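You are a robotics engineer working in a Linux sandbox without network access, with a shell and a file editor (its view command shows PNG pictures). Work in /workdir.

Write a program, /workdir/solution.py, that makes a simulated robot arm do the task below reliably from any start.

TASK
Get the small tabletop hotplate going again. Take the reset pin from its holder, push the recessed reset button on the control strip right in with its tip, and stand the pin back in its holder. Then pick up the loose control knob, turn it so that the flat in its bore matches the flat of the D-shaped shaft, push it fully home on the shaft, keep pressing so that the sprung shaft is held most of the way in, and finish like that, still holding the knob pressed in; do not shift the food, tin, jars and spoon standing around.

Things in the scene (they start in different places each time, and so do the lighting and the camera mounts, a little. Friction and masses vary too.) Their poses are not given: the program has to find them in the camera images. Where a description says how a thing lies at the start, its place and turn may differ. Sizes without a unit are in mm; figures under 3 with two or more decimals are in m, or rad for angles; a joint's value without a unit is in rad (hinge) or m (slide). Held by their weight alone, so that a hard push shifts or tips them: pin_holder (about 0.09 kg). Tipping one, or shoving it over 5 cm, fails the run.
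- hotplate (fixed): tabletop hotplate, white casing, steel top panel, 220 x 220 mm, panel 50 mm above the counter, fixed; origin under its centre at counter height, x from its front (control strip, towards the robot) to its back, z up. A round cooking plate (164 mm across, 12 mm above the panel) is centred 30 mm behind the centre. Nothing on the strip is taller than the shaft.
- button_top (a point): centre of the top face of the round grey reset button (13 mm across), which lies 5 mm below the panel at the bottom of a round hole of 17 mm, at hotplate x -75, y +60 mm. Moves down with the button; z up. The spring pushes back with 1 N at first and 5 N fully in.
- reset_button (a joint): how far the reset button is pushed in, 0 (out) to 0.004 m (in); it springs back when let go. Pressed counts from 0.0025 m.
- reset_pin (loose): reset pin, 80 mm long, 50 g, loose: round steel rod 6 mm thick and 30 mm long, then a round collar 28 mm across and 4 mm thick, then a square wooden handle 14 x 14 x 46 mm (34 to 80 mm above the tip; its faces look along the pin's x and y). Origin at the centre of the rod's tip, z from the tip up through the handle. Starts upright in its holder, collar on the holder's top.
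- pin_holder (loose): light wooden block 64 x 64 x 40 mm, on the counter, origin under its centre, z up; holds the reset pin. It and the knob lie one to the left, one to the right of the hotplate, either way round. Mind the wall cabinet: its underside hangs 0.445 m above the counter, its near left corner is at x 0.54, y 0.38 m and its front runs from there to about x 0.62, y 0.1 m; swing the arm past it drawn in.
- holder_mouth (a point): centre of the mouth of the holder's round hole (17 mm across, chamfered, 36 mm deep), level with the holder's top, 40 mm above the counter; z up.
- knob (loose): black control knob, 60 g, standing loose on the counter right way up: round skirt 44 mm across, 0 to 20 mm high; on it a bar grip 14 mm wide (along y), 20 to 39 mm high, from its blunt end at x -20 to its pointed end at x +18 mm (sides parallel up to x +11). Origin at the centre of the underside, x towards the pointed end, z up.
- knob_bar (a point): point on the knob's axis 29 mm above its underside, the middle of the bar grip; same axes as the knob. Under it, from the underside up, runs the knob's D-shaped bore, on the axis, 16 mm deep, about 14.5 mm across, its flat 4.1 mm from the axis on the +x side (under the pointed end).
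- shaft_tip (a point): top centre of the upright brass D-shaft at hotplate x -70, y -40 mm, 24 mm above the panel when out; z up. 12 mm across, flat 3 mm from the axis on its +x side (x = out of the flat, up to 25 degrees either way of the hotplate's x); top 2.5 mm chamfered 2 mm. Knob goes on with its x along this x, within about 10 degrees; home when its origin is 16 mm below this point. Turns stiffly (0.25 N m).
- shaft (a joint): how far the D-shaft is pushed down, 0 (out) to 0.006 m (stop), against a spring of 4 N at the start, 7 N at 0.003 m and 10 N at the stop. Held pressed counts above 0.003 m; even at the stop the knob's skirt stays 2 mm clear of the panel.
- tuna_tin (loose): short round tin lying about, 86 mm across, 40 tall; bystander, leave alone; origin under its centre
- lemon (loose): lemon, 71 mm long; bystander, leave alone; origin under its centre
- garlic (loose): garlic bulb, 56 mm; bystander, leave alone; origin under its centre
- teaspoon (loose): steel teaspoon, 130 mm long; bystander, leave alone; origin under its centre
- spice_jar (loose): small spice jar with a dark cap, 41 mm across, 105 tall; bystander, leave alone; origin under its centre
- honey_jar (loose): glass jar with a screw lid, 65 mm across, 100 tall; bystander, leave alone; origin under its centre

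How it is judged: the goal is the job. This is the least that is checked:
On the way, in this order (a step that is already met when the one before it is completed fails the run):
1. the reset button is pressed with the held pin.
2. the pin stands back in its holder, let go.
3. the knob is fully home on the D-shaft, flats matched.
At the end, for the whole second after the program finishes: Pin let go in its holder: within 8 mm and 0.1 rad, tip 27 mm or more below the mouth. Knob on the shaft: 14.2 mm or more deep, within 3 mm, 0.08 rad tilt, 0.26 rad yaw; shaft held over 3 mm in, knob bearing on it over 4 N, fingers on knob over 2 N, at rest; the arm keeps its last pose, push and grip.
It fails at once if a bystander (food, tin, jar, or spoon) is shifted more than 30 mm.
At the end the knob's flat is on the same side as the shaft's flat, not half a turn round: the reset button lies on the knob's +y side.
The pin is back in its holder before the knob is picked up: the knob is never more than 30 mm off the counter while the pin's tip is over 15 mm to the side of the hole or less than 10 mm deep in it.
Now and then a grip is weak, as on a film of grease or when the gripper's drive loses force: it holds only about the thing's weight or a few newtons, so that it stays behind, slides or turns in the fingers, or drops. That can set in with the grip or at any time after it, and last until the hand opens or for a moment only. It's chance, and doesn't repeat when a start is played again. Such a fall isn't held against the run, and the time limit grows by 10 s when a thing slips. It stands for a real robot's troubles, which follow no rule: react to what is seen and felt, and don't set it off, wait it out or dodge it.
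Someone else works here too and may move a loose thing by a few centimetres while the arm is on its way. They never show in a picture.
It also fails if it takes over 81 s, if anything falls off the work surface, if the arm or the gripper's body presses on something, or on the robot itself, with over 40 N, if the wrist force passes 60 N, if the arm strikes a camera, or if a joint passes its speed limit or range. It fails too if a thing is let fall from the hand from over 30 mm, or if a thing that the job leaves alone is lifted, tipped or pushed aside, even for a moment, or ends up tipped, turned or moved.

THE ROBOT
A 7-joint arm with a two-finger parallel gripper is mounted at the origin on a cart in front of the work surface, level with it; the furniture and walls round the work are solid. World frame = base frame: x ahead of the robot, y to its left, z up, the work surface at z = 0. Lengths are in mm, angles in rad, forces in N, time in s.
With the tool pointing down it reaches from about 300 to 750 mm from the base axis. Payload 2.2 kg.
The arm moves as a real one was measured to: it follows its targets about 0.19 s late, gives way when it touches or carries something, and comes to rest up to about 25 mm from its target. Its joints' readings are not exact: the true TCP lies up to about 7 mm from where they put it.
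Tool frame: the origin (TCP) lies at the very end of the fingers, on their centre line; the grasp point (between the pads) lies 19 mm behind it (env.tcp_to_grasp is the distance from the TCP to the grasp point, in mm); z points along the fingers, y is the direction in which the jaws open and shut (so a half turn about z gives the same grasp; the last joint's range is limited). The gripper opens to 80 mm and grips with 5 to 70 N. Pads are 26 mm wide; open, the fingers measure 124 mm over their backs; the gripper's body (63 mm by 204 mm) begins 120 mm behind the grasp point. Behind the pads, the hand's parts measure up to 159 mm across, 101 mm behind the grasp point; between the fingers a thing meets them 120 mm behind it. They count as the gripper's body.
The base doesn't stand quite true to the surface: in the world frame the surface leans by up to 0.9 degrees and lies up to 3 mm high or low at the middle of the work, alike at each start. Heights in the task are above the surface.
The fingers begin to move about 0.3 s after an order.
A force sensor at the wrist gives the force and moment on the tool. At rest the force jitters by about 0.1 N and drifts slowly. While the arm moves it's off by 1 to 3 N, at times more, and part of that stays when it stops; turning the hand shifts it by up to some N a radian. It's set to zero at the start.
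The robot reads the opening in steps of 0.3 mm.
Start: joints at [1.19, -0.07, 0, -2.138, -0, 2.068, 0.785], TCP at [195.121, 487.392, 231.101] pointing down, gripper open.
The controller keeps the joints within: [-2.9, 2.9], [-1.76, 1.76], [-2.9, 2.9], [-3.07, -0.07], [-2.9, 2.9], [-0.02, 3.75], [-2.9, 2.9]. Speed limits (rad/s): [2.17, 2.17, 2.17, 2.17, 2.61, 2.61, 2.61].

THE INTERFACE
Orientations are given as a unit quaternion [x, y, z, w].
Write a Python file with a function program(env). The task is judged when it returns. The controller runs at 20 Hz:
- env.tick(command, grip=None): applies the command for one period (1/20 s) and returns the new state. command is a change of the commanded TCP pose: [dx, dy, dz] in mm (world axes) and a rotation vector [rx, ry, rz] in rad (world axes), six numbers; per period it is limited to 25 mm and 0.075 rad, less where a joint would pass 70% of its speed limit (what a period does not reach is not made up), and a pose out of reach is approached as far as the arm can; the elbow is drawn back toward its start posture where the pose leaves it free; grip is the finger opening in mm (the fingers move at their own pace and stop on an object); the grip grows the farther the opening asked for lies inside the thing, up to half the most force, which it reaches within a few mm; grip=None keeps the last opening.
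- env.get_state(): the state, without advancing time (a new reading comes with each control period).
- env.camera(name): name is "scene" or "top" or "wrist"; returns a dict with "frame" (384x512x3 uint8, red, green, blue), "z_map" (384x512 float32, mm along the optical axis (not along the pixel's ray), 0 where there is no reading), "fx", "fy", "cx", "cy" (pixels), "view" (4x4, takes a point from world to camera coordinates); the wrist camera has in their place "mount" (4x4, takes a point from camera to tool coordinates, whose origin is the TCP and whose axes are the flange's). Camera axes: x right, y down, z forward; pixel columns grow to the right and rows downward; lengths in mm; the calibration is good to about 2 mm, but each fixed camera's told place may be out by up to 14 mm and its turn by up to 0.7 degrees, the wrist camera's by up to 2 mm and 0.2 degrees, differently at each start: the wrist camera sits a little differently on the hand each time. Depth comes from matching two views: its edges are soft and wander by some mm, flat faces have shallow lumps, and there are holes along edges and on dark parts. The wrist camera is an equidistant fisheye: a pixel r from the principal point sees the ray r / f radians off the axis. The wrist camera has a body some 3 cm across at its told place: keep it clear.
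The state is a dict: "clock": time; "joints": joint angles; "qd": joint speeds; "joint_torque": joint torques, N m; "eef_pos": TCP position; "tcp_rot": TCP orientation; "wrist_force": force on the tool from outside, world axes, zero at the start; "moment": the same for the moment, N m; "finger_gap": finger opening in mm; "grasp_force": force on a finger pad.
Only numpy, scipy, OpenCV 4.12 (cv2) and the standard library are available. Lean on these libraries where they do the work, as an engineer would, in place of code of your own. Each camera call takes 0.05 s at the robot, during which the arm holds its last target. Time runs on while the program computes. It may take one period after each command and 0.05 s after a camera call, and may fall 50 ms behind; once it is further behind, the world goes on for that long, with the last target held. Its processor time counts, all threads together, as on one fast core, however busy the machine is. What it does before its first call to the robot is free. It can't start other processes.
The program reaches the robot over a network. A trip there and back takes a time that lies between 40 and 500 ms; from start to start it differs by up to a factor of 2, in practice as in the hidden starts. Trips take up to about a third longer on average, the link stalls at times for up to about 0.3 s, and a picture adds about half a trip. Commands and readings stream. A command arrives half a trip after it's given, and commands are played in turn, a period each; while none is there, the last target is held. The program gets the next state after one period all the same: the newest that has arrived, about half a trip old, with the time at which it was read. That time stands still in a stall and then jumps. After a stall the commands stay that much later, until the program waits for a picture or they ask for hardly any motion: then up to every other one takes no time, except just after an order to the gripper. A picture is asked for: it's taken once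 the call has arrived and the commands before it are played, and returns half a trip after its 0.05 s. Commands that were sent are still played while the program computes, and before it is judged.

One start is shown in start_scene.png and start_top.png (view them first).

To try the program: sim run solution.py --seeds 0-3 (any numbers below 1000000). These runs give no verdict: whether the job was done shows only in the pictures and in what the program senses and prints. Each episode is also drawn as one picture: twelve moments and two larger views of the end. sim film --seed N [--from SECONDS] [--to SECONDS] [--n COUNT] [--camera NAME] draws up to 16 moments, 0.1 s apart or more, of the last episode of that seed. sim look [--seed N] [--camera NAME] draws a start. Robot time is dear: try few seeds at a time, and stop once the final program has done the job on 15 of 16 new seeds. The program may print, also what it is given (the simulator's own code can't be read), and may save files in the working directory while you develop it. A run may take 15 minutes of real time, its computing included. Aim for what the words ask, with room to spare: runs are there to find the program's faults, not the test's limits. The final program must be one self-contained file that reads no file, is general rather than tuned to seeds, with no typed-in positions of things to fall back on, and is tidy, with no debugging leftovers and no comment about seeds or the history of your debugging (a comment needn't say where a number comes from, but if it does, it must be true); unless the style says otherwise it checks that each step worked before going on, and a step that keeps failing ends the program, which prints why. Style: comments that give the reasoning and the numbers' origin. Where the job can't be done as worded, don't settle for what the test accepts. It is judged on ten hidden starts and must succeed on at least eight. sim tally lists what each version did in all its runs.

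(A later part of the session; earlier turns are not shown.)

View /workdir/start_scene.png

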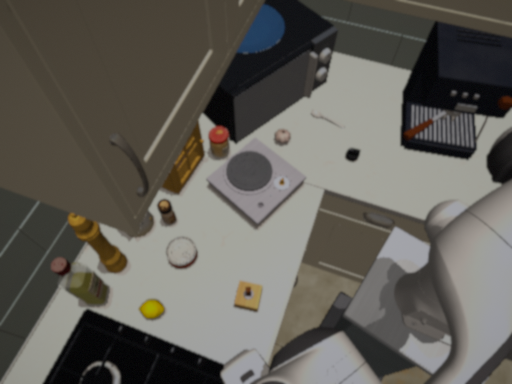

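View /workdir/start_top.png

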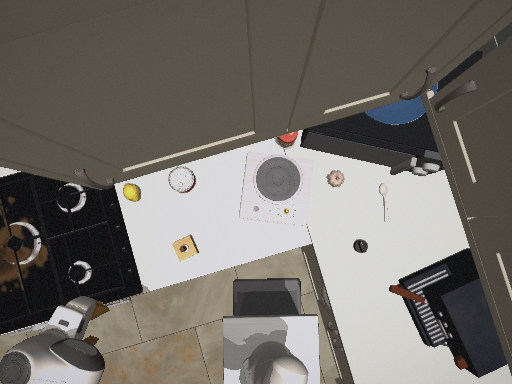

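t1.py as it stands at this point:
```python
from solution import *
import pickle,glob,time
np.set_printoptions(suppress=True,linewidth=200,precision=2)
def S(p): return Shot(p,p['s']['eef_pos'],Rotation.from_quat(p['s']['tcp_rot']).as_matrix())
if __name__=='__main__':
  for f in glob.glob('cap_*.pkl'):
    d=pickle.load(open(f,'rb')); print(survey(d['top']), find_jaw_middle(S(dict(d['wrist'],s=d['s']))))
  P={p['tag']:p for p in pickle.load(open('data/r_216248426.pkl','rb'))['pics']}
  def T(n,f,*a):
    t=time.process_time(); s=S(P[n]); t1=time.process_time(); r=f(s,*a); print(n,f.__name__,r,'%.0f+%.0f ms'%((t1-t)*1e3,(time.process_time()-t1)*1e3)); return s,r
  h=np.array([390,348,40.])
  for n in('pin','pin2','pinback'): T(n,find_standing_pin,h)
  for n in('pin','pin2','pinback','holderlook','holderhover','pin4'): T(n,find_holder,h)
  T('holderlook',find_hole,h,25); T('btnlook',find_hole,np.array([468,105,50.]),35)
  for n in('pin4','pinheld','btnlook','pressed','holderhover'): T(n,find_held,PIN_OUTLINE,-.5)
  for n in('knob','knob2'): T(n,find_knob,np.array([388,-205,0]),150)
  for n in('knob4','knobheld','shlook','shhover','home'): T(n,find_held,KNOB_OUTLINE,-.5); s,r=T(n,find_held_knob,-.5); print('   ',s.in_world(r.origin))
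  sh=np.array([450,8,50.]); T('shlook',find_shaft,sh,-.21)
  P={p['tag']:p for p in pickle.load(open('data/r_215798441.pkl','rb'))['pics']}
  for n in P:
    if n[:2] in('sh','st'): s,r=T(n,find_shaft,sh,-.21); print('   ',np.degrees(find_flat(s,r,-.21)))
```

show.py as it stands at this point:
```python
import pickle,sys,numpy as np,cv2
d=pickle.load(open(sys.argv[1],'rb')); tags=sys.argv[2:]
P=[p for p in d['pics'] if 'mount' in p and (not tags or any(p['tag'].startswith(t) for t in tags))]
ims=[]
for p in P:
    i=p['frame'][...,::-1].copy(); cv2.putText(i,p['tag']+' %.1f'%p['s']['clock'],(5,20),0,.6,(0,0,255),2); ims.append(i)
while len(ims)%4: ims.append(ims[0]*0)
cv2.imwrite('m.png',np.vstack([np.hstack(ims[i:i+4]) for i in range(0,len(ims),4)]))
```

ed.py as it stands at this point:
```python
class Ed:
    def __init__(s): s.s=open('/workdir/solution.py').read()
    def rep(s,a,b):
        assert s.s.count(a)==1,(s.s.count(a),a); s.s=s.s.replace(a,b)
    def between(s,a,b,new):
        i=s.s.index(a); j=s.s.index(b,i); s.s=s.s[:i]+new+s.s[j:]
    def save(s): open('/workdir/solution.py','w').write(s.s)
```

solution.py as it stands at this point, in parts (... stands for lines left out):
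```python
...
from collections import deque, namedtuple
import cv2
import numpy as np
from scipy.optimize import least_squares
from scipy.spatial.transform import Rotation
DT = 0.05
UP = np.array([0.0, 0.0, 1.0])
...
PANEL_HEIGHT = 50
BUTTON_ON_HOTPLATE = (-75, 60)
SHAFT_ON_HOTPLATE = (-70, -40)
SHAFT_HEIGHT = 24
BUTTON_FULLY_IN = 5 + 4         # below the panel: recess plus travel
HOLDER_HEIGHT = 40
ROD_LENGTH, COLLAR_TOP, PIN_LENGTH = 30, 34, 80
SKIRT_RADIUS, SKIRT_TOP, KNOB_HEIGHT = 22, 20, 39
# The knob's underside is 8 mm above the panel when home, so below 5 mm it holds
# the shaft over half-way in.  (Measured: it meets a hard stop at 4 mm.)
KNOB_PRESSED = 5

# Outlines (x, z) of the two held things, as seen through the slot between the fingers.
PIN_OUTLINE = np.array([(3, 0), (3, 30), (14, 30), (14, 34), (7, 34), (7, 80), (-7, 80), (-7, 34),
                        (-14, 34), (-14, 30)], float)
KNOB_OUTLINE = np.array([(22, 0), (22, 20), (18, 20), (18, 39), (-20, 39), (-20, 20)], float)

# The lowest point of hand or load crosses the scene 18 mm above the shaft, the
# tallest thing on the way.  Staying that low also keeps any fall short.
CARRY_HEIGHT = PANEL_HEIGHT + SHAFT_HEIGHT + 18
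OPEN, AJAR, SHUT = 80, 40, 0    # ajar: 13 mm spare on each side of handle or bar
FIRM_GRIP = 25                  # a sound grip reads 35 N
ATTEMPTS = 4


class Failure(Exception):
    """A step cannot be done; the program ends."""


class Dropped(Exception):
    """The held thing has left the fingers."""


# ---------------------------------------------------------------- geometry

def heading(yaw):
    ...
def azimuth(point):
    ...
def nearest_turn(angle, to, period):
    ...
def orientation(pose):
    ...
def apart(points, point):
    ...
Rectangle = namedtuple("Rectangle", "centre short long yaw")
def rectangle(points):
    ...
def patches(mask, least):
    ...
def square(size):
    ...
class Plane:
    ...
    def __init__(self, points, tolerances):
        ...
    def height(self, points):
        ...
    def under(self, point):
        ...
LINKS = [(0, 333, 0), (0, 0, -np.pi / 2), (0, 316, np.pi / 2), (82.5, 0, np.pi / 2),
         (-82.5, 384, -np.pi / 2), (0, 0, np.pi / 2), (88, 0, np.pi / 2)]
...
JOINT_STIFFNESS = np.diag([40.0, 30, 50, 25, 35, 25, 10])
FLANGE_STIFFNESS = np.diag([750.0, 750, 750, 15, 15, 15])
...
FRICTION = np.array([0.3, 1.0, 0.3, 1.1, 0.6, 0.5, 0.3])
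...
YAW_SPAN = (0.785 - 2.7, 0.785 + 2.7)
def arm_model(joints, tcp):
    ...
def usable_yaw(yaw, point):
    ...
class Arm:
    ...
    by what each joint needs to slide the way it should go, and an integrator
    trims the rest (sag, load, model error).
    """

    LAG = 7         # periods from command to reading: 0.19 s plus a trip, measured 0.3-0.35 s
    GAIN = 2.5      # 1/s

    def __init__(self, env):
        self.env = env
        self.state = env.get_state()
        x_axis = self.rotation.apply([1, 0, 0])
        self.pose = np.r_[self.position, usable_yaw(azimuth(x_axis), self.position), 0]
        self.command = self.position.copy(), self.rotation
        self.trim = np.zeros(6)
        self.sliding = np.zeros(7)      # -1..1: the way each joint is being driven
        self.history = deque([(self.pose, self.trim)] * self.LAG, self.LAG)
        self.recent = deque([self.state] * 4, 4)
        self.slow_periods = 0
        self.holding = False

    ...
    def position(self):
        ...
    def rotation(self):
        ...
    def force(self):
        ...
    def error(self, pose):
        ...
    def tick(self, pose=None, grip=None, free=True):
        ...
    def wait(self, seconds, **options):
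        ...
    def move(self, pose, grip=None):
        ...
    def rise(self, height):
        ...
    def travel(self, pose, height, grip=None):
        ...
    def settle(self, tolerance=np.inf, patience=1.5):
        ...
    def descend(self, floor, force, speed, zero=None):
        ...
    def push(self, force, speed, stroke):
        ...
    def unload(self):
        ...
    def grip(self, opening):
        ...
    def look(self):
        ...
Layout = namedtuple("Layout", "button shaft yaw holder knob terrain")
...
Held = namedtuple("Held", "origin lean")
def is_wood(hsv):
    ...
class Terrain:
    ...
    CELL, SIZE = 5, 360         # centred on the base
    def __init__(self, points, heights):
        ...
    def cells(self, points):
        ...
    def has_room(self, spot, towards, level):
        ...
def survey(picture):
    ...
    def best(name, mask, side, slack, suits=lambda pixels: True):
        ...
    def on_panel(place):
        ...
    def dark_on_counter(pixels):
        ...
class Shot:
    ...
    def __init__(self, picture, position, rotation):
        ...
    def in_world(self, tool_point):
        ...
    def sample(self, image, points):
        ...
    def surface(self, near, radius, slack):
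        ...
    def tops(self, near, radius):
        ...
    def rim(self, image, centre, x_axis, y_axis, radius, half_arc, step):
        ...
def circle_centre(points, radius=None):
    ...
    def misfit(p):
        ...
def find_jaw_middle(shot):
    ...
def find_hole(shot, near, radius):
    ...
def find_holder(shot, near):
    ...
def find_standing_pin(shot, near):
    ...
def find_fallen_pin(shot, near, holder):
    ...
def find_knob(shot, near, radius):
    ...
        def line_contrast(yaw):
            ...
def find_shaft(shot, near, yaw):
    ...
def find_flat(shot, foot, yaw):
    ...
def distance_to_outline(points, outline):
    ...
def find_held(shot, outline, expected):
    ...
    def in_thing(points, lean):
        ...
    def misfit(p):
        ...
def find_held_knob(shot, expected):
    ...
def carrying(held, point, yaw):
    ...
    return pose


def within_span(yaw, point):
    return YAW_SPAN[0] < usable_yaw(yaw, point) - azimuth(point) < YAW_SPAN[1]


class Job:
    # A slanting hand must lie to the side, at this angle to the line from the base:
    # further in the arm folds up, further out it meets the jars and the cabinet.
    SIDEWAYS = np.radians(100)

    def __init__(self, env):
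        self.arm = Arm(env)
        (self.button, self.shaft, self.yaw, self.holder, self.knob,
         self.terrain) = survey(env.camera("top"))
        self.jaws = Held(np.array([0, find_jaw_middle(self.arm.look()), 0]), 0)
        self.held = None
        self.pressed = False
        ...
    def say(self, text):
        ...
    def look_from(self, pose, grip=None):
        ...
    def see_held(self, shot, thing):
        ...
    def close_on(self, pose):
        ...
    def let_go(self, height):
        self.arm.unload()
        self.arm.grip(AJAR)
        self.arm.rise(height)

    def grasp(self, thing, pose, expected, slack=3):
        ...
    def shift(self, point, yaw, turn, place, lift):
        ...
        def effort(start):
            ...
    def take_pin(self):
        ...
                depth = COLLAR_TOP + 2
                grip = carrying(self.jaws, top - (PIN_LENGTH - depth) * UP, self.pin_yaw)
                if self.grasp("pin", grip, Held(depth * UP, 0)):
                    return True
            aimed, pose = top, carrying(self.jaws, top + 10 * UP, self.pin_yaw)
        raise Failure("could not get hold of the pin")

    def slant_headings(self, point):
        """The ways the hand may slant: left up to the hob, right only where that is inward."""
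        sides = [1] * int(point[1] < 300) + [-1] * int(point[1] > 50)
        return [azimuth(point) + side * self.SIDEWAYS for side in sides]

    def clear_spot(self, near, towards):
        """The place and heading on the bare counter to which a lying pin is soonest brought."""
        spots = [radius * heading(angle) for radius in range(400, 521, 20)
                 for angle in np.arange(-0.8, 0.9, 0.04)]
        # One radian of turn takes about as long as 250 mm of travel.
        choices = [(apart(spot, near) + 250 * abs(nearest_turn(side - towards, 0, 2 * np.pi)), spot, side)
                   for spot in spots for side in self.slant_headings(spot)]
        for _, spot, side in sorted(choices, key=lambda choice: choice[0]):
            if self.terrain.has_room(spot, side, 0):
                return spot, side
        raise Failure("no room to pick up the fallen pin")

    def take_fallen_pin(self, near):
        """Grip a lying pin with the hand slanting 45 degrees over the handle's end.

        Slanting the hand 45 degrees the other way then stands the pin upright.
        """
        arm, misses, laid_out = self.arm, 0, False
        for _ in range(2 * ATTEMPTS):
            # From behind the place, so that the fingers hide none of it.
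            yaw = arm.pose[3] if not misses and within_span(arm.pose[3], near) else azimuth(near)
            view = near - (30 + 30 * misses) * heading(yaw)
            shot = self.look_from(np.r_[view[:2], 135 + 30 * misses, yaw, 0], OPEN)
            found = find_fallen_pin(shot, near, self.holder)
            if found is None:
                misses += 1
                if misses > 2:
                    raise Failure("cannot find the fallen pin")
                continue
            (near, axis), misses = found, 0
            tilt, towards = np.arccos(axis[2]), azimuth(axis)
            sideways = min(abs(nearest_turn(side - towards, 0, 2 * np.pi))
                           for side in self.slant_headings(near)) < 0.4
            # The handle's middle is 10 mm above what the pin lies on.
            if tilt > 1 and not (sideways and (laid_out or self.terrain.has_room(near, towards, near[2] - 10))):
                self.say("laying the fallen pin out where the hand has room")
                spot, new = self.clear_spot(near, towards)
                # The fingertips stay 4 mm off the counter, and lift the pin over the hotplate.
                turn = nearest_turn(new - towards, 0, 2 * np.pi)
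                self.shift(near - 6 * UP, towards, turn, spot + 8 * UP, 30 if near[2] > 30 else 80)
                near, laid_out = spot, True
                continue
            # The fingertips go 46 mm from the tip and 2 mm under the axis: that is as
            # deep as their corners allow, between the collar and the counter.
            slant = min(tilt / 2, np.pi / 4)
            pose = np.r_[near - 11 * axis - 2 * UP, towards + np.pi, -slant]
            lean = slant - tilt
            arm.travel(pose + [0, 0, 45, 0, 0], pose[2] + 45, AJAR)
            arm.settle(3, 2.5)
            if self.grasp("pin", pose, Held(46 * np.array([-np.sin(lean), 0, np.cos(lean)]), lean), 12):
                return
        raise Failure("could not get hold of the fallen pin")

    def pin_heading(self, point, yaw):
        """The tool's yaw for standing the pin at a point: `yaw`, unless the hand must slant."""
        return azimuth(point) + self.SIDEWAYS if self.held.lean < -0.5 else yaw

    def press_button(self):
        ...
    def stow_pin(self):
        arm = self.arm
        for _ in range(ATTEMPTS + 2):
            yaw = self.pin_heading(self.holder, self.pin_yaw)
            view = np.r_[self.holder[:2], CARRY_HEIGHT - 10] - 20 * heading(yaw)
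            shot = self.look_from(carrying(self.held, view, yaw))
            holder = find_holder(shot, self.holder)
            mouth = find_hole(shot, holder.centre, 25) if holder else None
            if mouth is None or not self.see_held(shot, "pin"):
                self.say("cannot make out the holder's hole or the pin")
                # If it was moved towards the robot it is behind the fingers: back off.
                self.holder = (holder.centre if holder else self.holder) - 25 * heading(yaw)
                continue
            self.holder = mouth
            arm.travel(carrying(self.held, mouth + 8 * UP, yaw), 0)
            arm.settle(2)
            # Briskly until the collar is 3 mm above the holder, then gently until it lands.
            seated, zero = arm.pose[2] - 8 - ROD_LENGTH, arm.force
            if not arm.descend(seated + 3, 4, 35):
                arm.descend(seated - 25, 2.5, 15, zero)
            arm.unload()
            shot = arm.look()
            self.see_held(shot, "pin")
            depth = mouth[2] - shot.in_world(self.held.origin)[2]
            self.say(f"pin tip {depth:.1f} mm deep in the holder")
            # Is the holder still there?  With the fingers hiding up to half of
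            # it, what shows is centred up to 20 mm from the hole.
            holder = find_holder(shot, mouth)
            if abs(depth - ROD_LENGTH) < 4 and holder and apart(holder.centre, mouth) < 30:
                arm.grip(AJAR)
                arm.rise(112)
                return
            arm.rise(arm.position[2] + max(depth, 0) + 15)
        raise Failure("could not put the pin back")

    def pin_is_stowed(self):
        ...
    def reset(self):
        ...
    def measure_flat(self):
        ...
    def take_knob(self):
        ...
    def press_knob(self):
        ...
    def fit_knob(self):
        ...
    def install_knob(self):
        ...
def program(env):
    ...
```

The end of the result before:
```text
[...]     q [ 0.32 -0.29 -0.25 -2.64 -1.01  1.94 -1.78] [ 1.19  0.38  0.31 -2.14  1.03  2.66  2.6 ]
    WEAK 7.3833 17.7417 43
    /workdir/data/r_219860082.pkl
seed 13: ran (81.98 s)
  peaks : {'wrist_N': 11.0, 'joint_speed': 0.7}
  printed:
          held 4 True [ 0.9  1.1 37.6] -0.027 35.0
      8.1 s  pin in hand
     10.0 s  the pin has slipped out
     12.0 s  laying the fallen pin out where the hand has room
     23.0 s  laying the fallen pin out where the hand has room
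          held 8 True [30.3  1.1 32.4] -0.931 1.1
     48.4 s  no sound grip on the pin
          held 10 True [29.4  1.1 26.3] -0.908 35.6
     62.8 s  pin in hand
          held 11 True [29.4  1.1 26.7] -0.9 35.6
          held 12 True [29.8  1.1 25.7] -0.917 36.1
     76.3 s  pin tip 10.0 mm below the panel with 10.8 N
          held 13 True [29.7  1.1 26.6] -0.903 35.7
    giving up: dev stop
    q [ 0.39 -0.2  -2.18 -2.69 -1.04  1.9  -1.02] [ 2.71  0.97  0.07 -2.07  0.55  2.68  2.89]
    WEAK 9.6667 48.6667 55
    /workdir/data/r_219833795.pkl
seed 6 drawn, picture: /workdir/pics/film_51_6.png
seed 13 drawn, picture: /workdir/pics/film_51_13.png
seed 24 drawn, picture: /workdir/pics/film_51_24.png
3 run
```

```bash
cd /workdir; python3 -c "
from t1 import *
L=pickle.load(open('data/r_219833795.pkl','rb'))['log']
t=0
for l in L:
  if l['clock']>max(t,10): t=l['clock']+1.2; print(round(l['clock'],1),l['pose'],l['eef_pos'],l['joints'],l['finger_gap'],round(l['grasp_force']))
d=pickle.load(open('data/r_219860082.pkl','rb'))
for i in (14,15,17): s=S(d['pics'][i]); print(find_holder(s,s.position),s.position)
"; python3 show.py data/r_219860082.pkl 10 11 14 15; mv m.png m2.png;  python3 show.py data/r_219833795.pkl 5 6 7 8; python3 -c "
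import cv2,numpy as np; cv2.imwrite('m.png',np.vstack([cv2.imread('m2.png'),cv2.imread('m.png')]))"
```

View /workdir/m.png

```text
10.0 [466.36 117.29 129.61  -0.1    0.  ] [469.88 130.   131.29] [ 0.47 -0.05 -0.19 -2.39 -0.02  2.34  1.15] 4.32 0
11.3 [440.04 133.03 135.    -0.1    0.  ] [440.92 136.27 137.45] [ 0.42 -0.13 -0.12 -2.47 -0.02  2.34  1.2 ] 78.84 0
12.5 [448.72 157.68 131.09   0.12   0.  ] [440.14 136.06 135.31] [ 0.39 -0.13 -0.09 -2.48 -0.02  2.34  1.16] 75.87 0
13.7 [495.12 289.38 110.22   1.29   0.  ] [486.57 267.25 114.47] [ 0.46  0.16  0.04 -2.18  0.    2.34  0.17] 39.96 0
14.9 [495.61 290.78  56.68   1.31   0.  ] [494.39 288.86  73.38] [ 0.47  0.28  0.05 -2.13  0.    2.4   0.01] 39.96 0
16.2 [495.61 290.78   9.68   1.31   0.  ] [495.67 290.75  23.94] [ 0.5   0.38  0.03 -2.13 -0.02  2.51  0.02] 39.96 0
17.4 [495.61 290.78   9.68   1.31   0.  ] [495.52 290.5    9.83] [ 0.51  0.4   0.02 -2.13 -0.02  2.54  0.02] 31.59 0
18.6 [495.98 290.23  26.12   1.31   0.  ] [498.76 290.91  67.53] [ 0.51  0.29  0.02 -2.13 -0.02  2.43  0.02] 0.54 0
19.9 [495.98 290.23  45.56   1.31   0.  ] [495.45 288.34  21.35] [ 0.52  0.38  0.01 -2.14 -0.02  2.51  0.02] 39.96 0
21.1 [455.97 255.56 116.48   1.31   0.  ] [497.85 289.13 103.81] [ 0.52  0.23  0.01 -2.11 -0.01  2.34  0.02] 39.96 0
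22.3 [391.38 199.6  135.     1.31   0.  ] [391.3  202.03 133.33] [ 0.5  -0.18 -0.02 -2.54 -0.01  2.35 -0.04] 79.92 0
23.6 [457.37 255.14 119.56   1.3    0.  ] [396.4  202.12 135.72] [ 0.49 -0.18 -0.02 -2.53 -0.01  2.35 -0.05] 68.31 0
24.8 [498.25 289.55  68.65   1.3    0.  ] [498.11 284.09  80.59] [ 0.51  0.26  0.01 -2.13 -0.    2.4   0.01] 39.96 0
26.0 [498.25 289.55  12.4    1.3    0.  ] [498.   290.02  29.51] [ 0.52  0.37  0.01 -2.13 -0.    2.5   0.01] 39.96 0
27.3 [498.25 289.55  10.4    1.3    0.  ] [499.5  290.72  11.06] [ 0.52  0.41  0.01 -2.12 -0.    2.53  0.01] 39.96 0
28.5 [498.25 289.55  74.54   1.3    0.  ] [499.79 290.63  22.86] [ 0.52  0.39  0.01 -2.12 -0.    2.51  0.01] 9.45 35
29.7 [408.75 234.28  90.4    2.16   0.  ] [445.12 257.05  85.55] [ 0.5   0.11  0.02 -2.32 -0.    2.42 -0.57] 9.45 35
30.9 [398.36 227.87   9.5    2.27   0.  ] [396.16 228.48  15.49] [ 0.5   0.14  0.02 -2.53 -0.    2.66 -0.94] 9.45 35
32.2 [397.57 229.45   9.87   2.27   0.  ] [397.86 229.6    9.94] [ 0.5   0.16  0.02 -2.53 -0.    2.68 -0.95] 21.330000000000002 0
33.4 [409.02 216.29  98.93   2.27   0.  ] [400.45 228.91  59.17] [ 0.5   0.04  0.02 -2.52 -0.    2.55 -0.96] 39.96 0
34.6 [418.32 205.63 134.43   2.24   0.  ] [419.76 207.35 132.98] [ 0.48 -0.1  -0.02 -2.45 -0.    2.34 -1.02] 79.92 0
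35.9 [415.05 210.45 111.69   1.32   0.  ] [416.83 208.7  119.79] [ 0.46 -0.09  0.01 -2.48  0.    2.39 -0.37] 39.96 0
37.1 [409.99 217.93  76.37  -0.11   0.  ] [411.3  215.73  89.56] [ 0.43 -0.04  0.06 -2.51 -0.01  2.49  0.9 ] 39.96 0
38.3 [407.24 221.99  57.16  -0.89   0.  ] [407.65 219.13  61.42] [ 0.43  0.03  0.07 -2.52 -0.04  2.55  2.06] 39.96 0
39.6 [407.22 222.02  57.02  -0.9   -0.59] [404.74 220.62  59.25] [ 0.56  0.04  0.07 -2.53 -0.59  2.51  2.8 ] 39.96 0
40.8 [407.22 222.02  57.02  -0.9   -0.79] [395.16 214.12  51.32] [ 1.9   0.24 -1.14 -2.53 -0.51  2.49  2.89] 39.96 0
42.0 [407.22 222.02  57.02  -0.9   -0.79] [413.08 223.46  58.98] [ 2.11  0.65 -1.19 -2.44 -0.3   2.45  2.88] 39.96 0
43.3 [407.22 222.02  51.02  -0.9   -0.79] [406.49 221.28  57.52] [ 2.11  0.62 -1.2  -2.45 -0.29  2.45  2.85] 39.96 0
44.5 [407.22 222.02  13.52  -0.9   -0.79] [407.07 220.77  30.44] [ 2.06  0.7  -1.12 -2.45 -0.23  2.51  2.85] 39.96 0
45.7 [407.22 222.02  12.02  -0.9   -0.79] [407.99 222.26  12.84] [ 2.02  0.74 -1.07 -2.43 -0.2   2.55  2.85] 39.96 0
47.0 [407.22 222.02  24.02  -0.9   -0.79] [408.69 222.2   13.21] [ 2.02  0.74 -1.07 -2.43 -0.2   2.55  2.85] 13.770000000000001 1
48.2 [407.22 222.02  12.02  -0.9   -0.79] [406.49 221.66  17.82] [ 2.04  0.73 -1.09 -2.44 -0.18  2.54  2.83] 13.5 1
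49.4 [405.75 221.64  15.25  -0.9   -0.79] [406.2  220.76  14.22] [ 2.04  0.75 -1.08 -2.44 -0.17  2.54  2.83] 39.42 0
50.6 [405.69 221.72 105.08  -0.9   -0.78] [406.42 223.47  80.85] [ 2.22  0.64 -1.3  -2.46 -0.21  2.42  2.78] 39.96 0
51.9 [385.14 249.49 130.8   -0.9   -0.11] [392.51 236.71 123.38] [ 2.59  0.31 -1.86 -2.5  -0.08  2.39  2.45] 79.92 0
53.1 [381.79 254.03 135.    -0.9    0.  ] [382.59 254.81 137.18] [ 2.53  0.37 -1.95 -2.46  0.46  2.27  1.93] 79.92 0
54.5 [381.86 253.93 134.81  -0.9   -0.  ] [380.64 255.32 135.23] [ 2.45  0.44 -1.88 -2.45  0.55  2.23  1.87] 79.92 0
55.7 [405.09 223.62  73.03  -0.91  -0.65] [393.02 237.69  88.73] [ 2.34  0.7  -1.52 -2.5   0.4   2.42  2.19] 39.96 0
57.0 [409.97 217.26  60.06  -0.91  -0.79] [412.86 218.33  61.08] [ 2.23  0.86 -1.28 -2.45  0.13  2.47  2.54] 39.96 0
58.2 [409.97 217.26  60.06  -0.91  -0.79] [409.42 218.44  58.35] [ 2.19  0.76 -1.26 -2.46 -0.03  2.48  2.67] 39.96 0
59.4 [409.97 217.26  46.56  -0.91  -0.79] [406.52 218.84  54.68] [ 2.18  0.73 -1.24 -2.46 -0.08  2.48  2.72] 39.96 0
60.7 [409.97 217.26  15.06  -0.91  -0.79] [411.43 216.93  18.83] [ 2.07  0.79 -1.12 -2.44 -0.08  2.55  2.76] 39.96 0
61.9 [409.97 217.26  15.06  -0.91  -0.79] [410.22 217.25  15.11] [ 2.06  0.8  -1.11 -2.44 -0.07  2.55  2.76] 8.370000000000001 36
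63.1 [409.97 217.26  58.48  -0.91  -0.79] [410.94 218.69  25.12] [ 2.08  0.78 -1.14 -2.44 -0.07  2.53  2.75] 8.370000000000001 36
64.4 [416.14 207.97 126.76  -0.68  -0.72] [414.57 214.62 126.36] [ 2.39  0.59 -1.53 -2.5  -0.25  2.4   2.63] 8.370000000000001 36
65.6 [446.57 162.17 128.76   0.48  -0.41] [433.1  178.2  127.89] [ 2.69  0.38 -2.07 -2.69 -0.34  2.67  1.72] 8.370000000000001 36
66.8 [477.18 116.1  130.78   1.64  -0.09] [461.09 132.   123.75] [ 2.31  0.19 -1.83 -2.47 -0.36  2.4   0.32] 8.370000000000001 36
68.0 [486.02 102.79 131.36   1.98   0.08] [482.92 103.07 128.51] [ 2.1   0.22 -1.61 -2.47 -0.66  2.39 -0.16] 8.370000000000001 36
69.3 [486.02 102.79 131.36   1.98   0.83] [480.19 104.23 131.12] [ 1.85  0.66 -1.11 -2.33 -0.66  2.16  0.07] 8.370000000000001 36
70.5 [486.02 102.79 131.36   1.98   0.91] [495.   110.75 129.25] [ 1.68  0.83 -0.89 -2.15 -0.73  1.96  0.17] 8.370000000000001 36
71.9 [485.57 103.12 130.44   1.98   0.91] [474.14 104.71 128.33] [ 1.34  0.17 -0.73 -2.34 -0.82  2.09 -0.04] 8.370000000000001 36
73.2 [469.78 114.6   98.56   1.98   0.9 ] [464.96 115.29  96.79] [ 1.19  0.25 -0.54 -2.33 -0.84  2.1   0.06] 8.370000000000001 36
74.4 [469.78 114.6   86.86   1.98   0.9 ] [469.37 114.32  92.34] [ 1.09  0.28 -0.42 -2.31 -0.88  2.06  0.11] 8.370000000000001 36
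75.6 [468.89 114.64  64.36   1.98   0.9 ] [471.58 114.3   79.5 ] [ 1.02  0.31 -0.35 -2.3  -0.91  2.07  0.15] 8.370000000000001 36
76.9 [473.2  114.86 104.95   1.98   0.9 ] [473.55 115.05  87.3 ] [ 0.98  0.29 -0.31 -2.3  -0.92  2.05  0.14] 8.370000000000001 36
78.1 [458.77 305.87 130.46   2.35   0.91] [463.67 231.25 129.18] [ 1.04  0.23 -0.16 -2.24 -0.96  1.99  0.12] 8.370000000000001 36
79.3 [456.1  341.24 121.24   2.42   0.92] [457.3  339.45 118.52] [ 1.15  0.35 -0.12 -2.12 -1.04  2.01  0.16] 8.370000000000001 36
Rectangle(centre=array([399.88, 240.16,  37.36]), short=67.0182876586914, long=67.8912124633789, yaw=np.float64(3.063754180723121)) [415.28 229.36 121.63]
None [399.62 243.98  48.29]
None [400.21 245.45  48.22]
```

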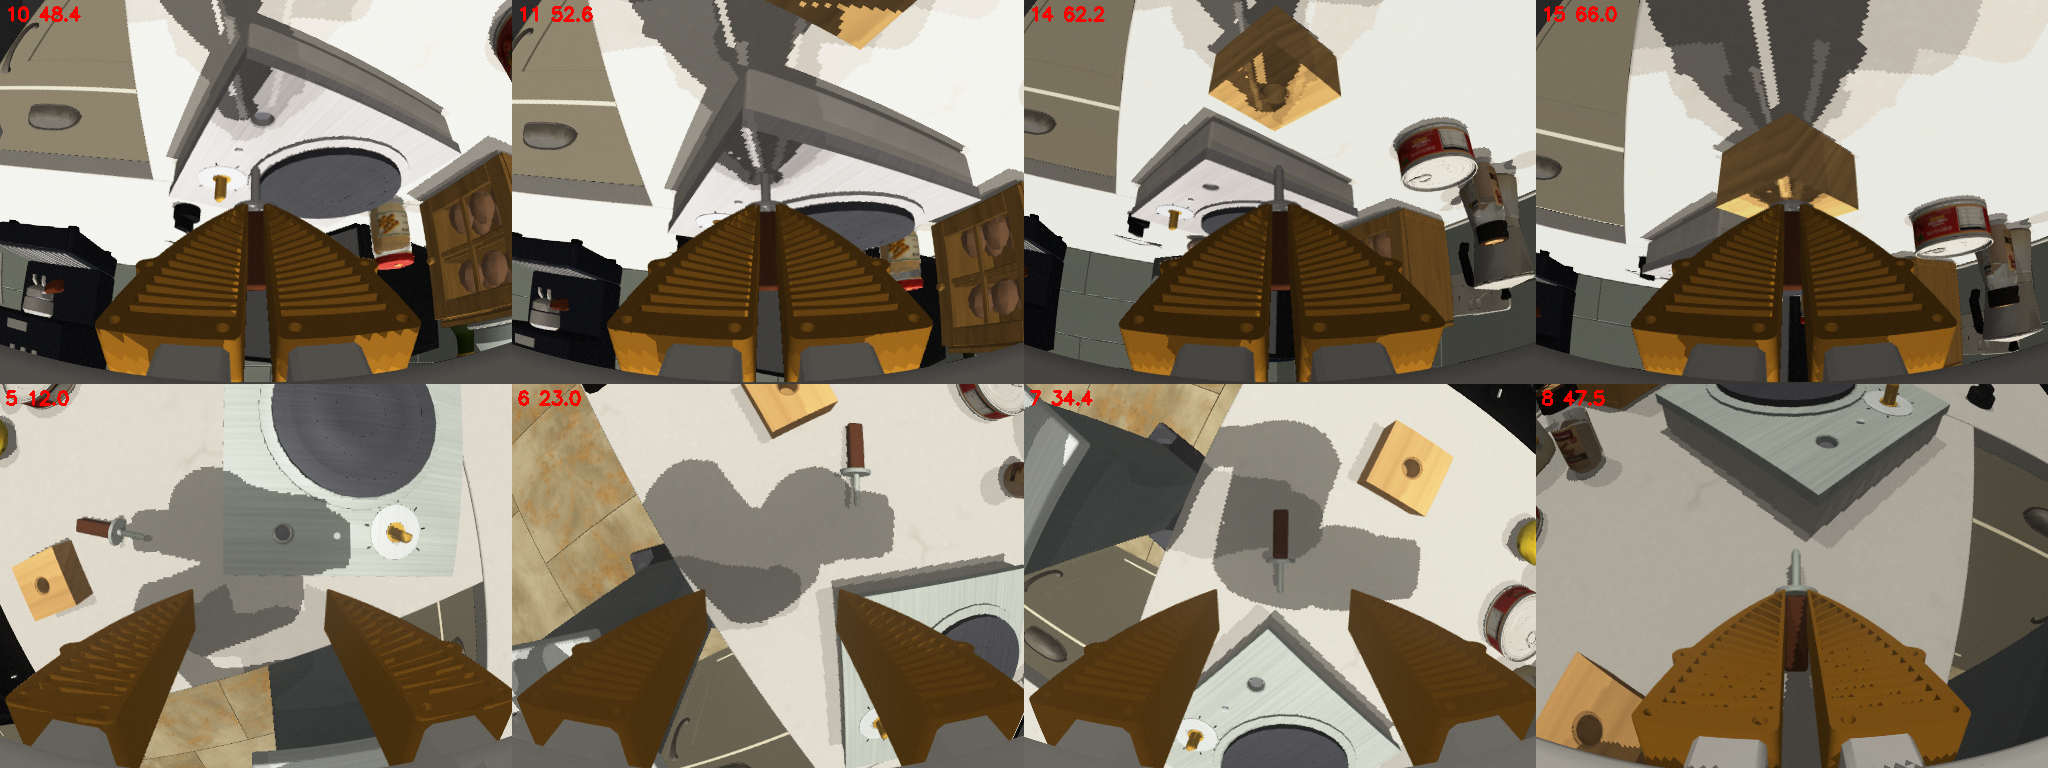

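```bash
cd /workdir; python3 - <<'E'
from ed import Ed
e=Ed()
e.between('PIN_OUTLINE =','\n# The lowest point','''PIN_OUTLINE = np.array([(3, 0), (3, 30), (14, 30), (14, 34), (7, 34), (7, 80), (-7, 80)], float)
KNOB_OUTLINE = np.array([(22, 0), (22, 20), (18, 20), (18, 39), (-20, 39)], float)
''')
e.rep("# Outlines (x, z) of the two held things, as seen through the slot between the fingers.","# Outlines (x, z) of the two held things, as far as the camera sees them between the fingers.")
e.between('''    # A slanting hand must''','    def __init__(self, env):\n        self.arm','')
e.rep('ATTEMPTS = 4\n','''ATTEMPTS = 4

# To handle a fallen pin the hand slants.  It must lie to the side, at about this
# angle to the line from the base: further in the wrist folds up, further out it
# meets the jars and the cabinet.
SIDEWAYS = np.radians(100)
''')
e.between("    def slant_headings","    def clear_spot",'')
e.rep('''class Job:''','''def slant_headings(point):
    """The ways the hand may slant over a lying pin: towards the middle of the counter.

    Slanting left it must lie 0.35 further in, or the last joint meets its stop.
    """
    left = [azimuth(point) + SIDEWAYS + 0.35] if point[1] < 100 else []
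    right = [azimuth(point) - SIDEWAYS] if point[1] > 50 else []
    return left + right


class Job:''')
e.s=e.s.replace("self.slant_headings","slant_headings").replace("self.SIDEWAYS","SIDEWAYS")
e.rep("slant_headings(near)) < 0.4","slant_headings(near)) < 0.25")
e.rep('''                # The fingertips stay 4 mm off the counter, and lift the pin over the hotplate.
''','''                # The fingertips go down to 1 mm above what it lies on, and lift it
                # to about 80 mm, over the shaft.
''')
e.rep("self.shift(near - 6 * UP, towards, turn, spot + 8 * UP,","self.shift(near - 9 * UP, towards, turn, spot + 4 * UP,")
e.between("            # Is the holder still there?","                arm.grip(AJAR)\n                arm.rise(112)",'''            # Had the holder been moved, the pin could be this low beside it.  Then
            # the counter would show where its top should be, 24 mm round the hole.
            ring = np.array([[mouth + 24 * heading(angle) for angle in np.arange(0, 6.2, 0.2)]])
            bare = np.mean(shot.sample(shot.world[..., 2], ring) < mouth[2] - 8)
            if abs(depth - ROD_LENGTH) < 4 and bare < 0.1:
''')
e.save()
E
S='s/(forces smoothed over 0.04 s; joint_speed as a share of its limit)//'
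(cat solution.py wrap.py; echo "TRIG='pin in hand';DELAY=1.2;STOP=90"; cat inj.py) > x.py; sim run x.py --seeds 9,13 | sed "$S" | grep -v held
(cat solution.py wrap.py; echo "TRIG='knob in hand';DELAY=1.1;STOP=70"; cat inj.py) > x.py; sim run x.py --seeds 7,11 | sed "$S"| grep -v held
```

```text
seed 9: ran (19.19 s)
  peaks : {'wrist_N': 2.85, 'joint_speed': 0.35}
  printed:
     10.0 s  pin in hand
     12.0 s  the pin has slipped out
    giving up: cannot find the fallen pin
    q [-0.6  -0.71 -0.61 -2.86 -0.33  2.07  0.54] [ 1.19  0.17  0.26 -2.14  0.06  2.54  0.98]
    WEAK 11.6333 11.9167 7
    /workdir/data/r_220004150.pkl
seed 13: stopped at 65.37 s: the arm or the gripper's body pressed on something with over 40 N (arm wrist2 on wall_unit_trim_c1) (65.37 s)
  peaks : {'wrist_N': 11.62, 'joint_speed': 0.7}; upsets: ['knob was moved 32 mm at 20.0 s']
  printed:
      8.1 s  pin in hand
     10.0 s  the pin has slipped out
     12.0 s  laying the fallen pin out where the hand has room
     38.4 s  pin in hand
     52.3 s  pin tip 9.9 mm below the panel with 10.9 N
     59.8 s  pin tip 30.7 mm deep in the holder
seed 9 drawn, picture: /workdir/pics/film_53_9.png
seed 13 drawn, picture: /workdir/pics/film_53_13.png
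2 run
seed 7: ran (63.83 s, 0.07 s of it while the program computed)
  peaks : {'wrist_N': 12.33, 'joint_speed': 0.46}
  printed:
      9.7 s  no sound grip on the pin
     16.1 s  pin in hand
     22.6 s  pin tip 9.5 mm below the panel with 10.5 N
     29.6 s  pin tip 30.3 mm deep in the holder
     32.3 s  pin stands in its holder
          flat 2.6      flat 4.0      flat 5.7      flat 2.6      flat 0.1 35.5 s  flat at 9 degrees to the hotplate
     44.2 s  knob in hand
     46.1 s  the knob has slipped out
     52.9 s  knob in hand
     62.4 s  knob 4.9 mm above the panel with 12.6 N
     62.4 s  done: holding the knob pressed in
    q [-0.62 -0.13 -0.38 -2.53 -0.02  2.07 -0.39] [ 1.19  0.35  0.26 -2.12  0.1   2.6   1.41]
    WEAK 7.9333 46.0917 44
    /workdir/data/r_220403023.pkl
seed 11: ran (66.88 s, 0.07 s of it while the program computed)
  peaks : {'wrist_N': 15.65, 'joint_speed': 0.58}
  printed:
      9.7 s  pin in hand
     17.2 s  pin tip 9.8 mm below the panel with 12.0 N
     25.0 s  pin tip 30.1 mm deep in the holder
     27.7 s  pin stands in its holder
          flat -16.4      flat -15.8      flat -19.4      flat -20.0      flat -17.6 30.7 s  flat at -7 degrees to the hotplate
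     40.7 s  no sound grip on the knob
     46.7 s  knob in hand
     48.6 s  the knob has slipped out
     55.9 s  knob in hand
     65.5 s  knob 3.8 mm above the panel with 15.5 N
     65.5 s  done: holding the knob pressed in
    q [-0.45 -0.67 -0.56 -2.86 -0.32  2.07  0.18] [ 1.19  0.19  0.32 -2.14  0.03  2.68  2.44]
    WEAK 38.8583 48.5167 44
    /workdir/data/r_220377752.pkl
seed 7 drawn, picture: /workdir/pics/film_55_7.png
seed 11 drawn, picture: /workdir/pics/film_55_11.png
2 run
```

```bash
cd /workdir; python3 show.py data/r_220004150.pkl 4 5 6 7; python3 -c "
from t1 import *
d=pickle.load(open('data/r_220403023.pkl','rb'));L=d['log']
for l in L[-70::3]: print(round(l['clock'],2),l['pose'],l['eef_pos'],l['wrist_force'])
s=S(d['pics'][-1]); print(find_held_knob(s,Held(np.array([0,0,21.]),0)))
"
```

View /workdir/m.png

View /workdir/pics/film_53_13.png

```text
58.59 [474.06  67.03  91.29   0.05   0.  ] [473.76  66.72  98.85] [-0.26 -2.43 -0.54]
58.76 [474.06  67.03  89.19   0.05   0.  ] [473.77  66.82  96.51] [-0.28 -2.17 -0.72]
58.92 [474.06  67.03  87.09   0.05   0.  ] [473.84  66.92  94.32] [-0.39 -1.96 -0.95]
59.06 [474.06  67.03  84.99   0.05   0.  ] [473.92  66.96  92.35] [-0.08 -1.86 -0.58]
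59.21 [474.06  67.03  82.89   0.05   0.  ] [474.    66.99  90.28] [-0.17 -2.35 -0.58]
59.36 [474.06  67.03  80.79   0.05   0.  ] [474.04  67.02  88.19] [-0.44 -2.4  -0.35]
59.5 [474.06  67.03  78.69   0.05   0.  ] [474.04  67.02  86.2 ] [-0.3  -2.46 -0.57]
59.65 [474.06  67.03  76.59   0.05   0.  ] [474.02  67.04  84.1 ] [-0.24 -1.93 -0.2 ]
59.81 [474.06  67.03  74.49   0.05   0.  ] [474.3   67.02  83.46] [-0.93 -2.4   1.9 ]
59.97 [473.93  66.99  72.39   0.05   0.  ] [474.53  67.01  83.25] [-0.83 -2.35  2.34]
60.1 [473.76  66.94  70.29   0.05   0.  ] [475.18  67.07  82.67] [-0.59 -2.31  2.9 ]
60.26 [473.63  66.9   68.19   0.05   0.  ] [476.02  67.1   81.29] [-0.33 -2.29  2.77]
60.38 [473.56  66.87  66.09   0.05   0.  ] [476.41  67.09  79.95] [-0.71 -1.94  3.42]
60.52 [473.46  66.9   63.99   0.05   0.  ] [476.6   67.08  78.83] [-0.75 -2.29  4.13]
60.71 [473.31  66.89  61.89   0.05   0.  ] [476.78  67.06  77.63] [-0.87 -2.29  4.98]
60.87 [473.13  66.87  59.79   0.05   0.  ] [476.92  67.07  76.6 ] [-0.84 -2.31  5.6 ]
61.0 [472.93  66.83  57.69   0.05   0.  ] [477.06  67.07  75.78] [-1.1  -2.39  6.25]
61.17 [472.69  66.77  55.59   0.05   0.  ] [477.49  67.08  74.84] [-1.36 -2.4   7.68]
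61.32 [472.37  66.71  53.49   0.05   0.  ] [477.86  67.11  74.49] [-1.46 -2.52  8.57]
61.47 [472.    66.62  51.39   0.05   0.  ] [478.59  67.15  74.13] [-0.97 -2.44  9.52]
61.62 [471.8   66.57  49.99   0.05   0.  ] [479.65  67.22  73.68] [-0.67 -2.26 10.15]
61.75 [471.8   66.57  49.99   0.05   0.  ] [480.6   67.24  73.27] [-0.97 -2.51 11.09]
61.92 [471.8   66.57  49.99   0.05   0.  ] [481.49  67.29  72.9 ] [-0.68 -2.29 12.25]
62.07 [471.8   66.57  49.99   0.05   0.  ] [481.86  67.33  72.79] [-0.79 -2.18 12.03]
Held(origin=array([-13.23,  -0.29,  16.55]), lean=np.float64(0.18132641039135058))
```

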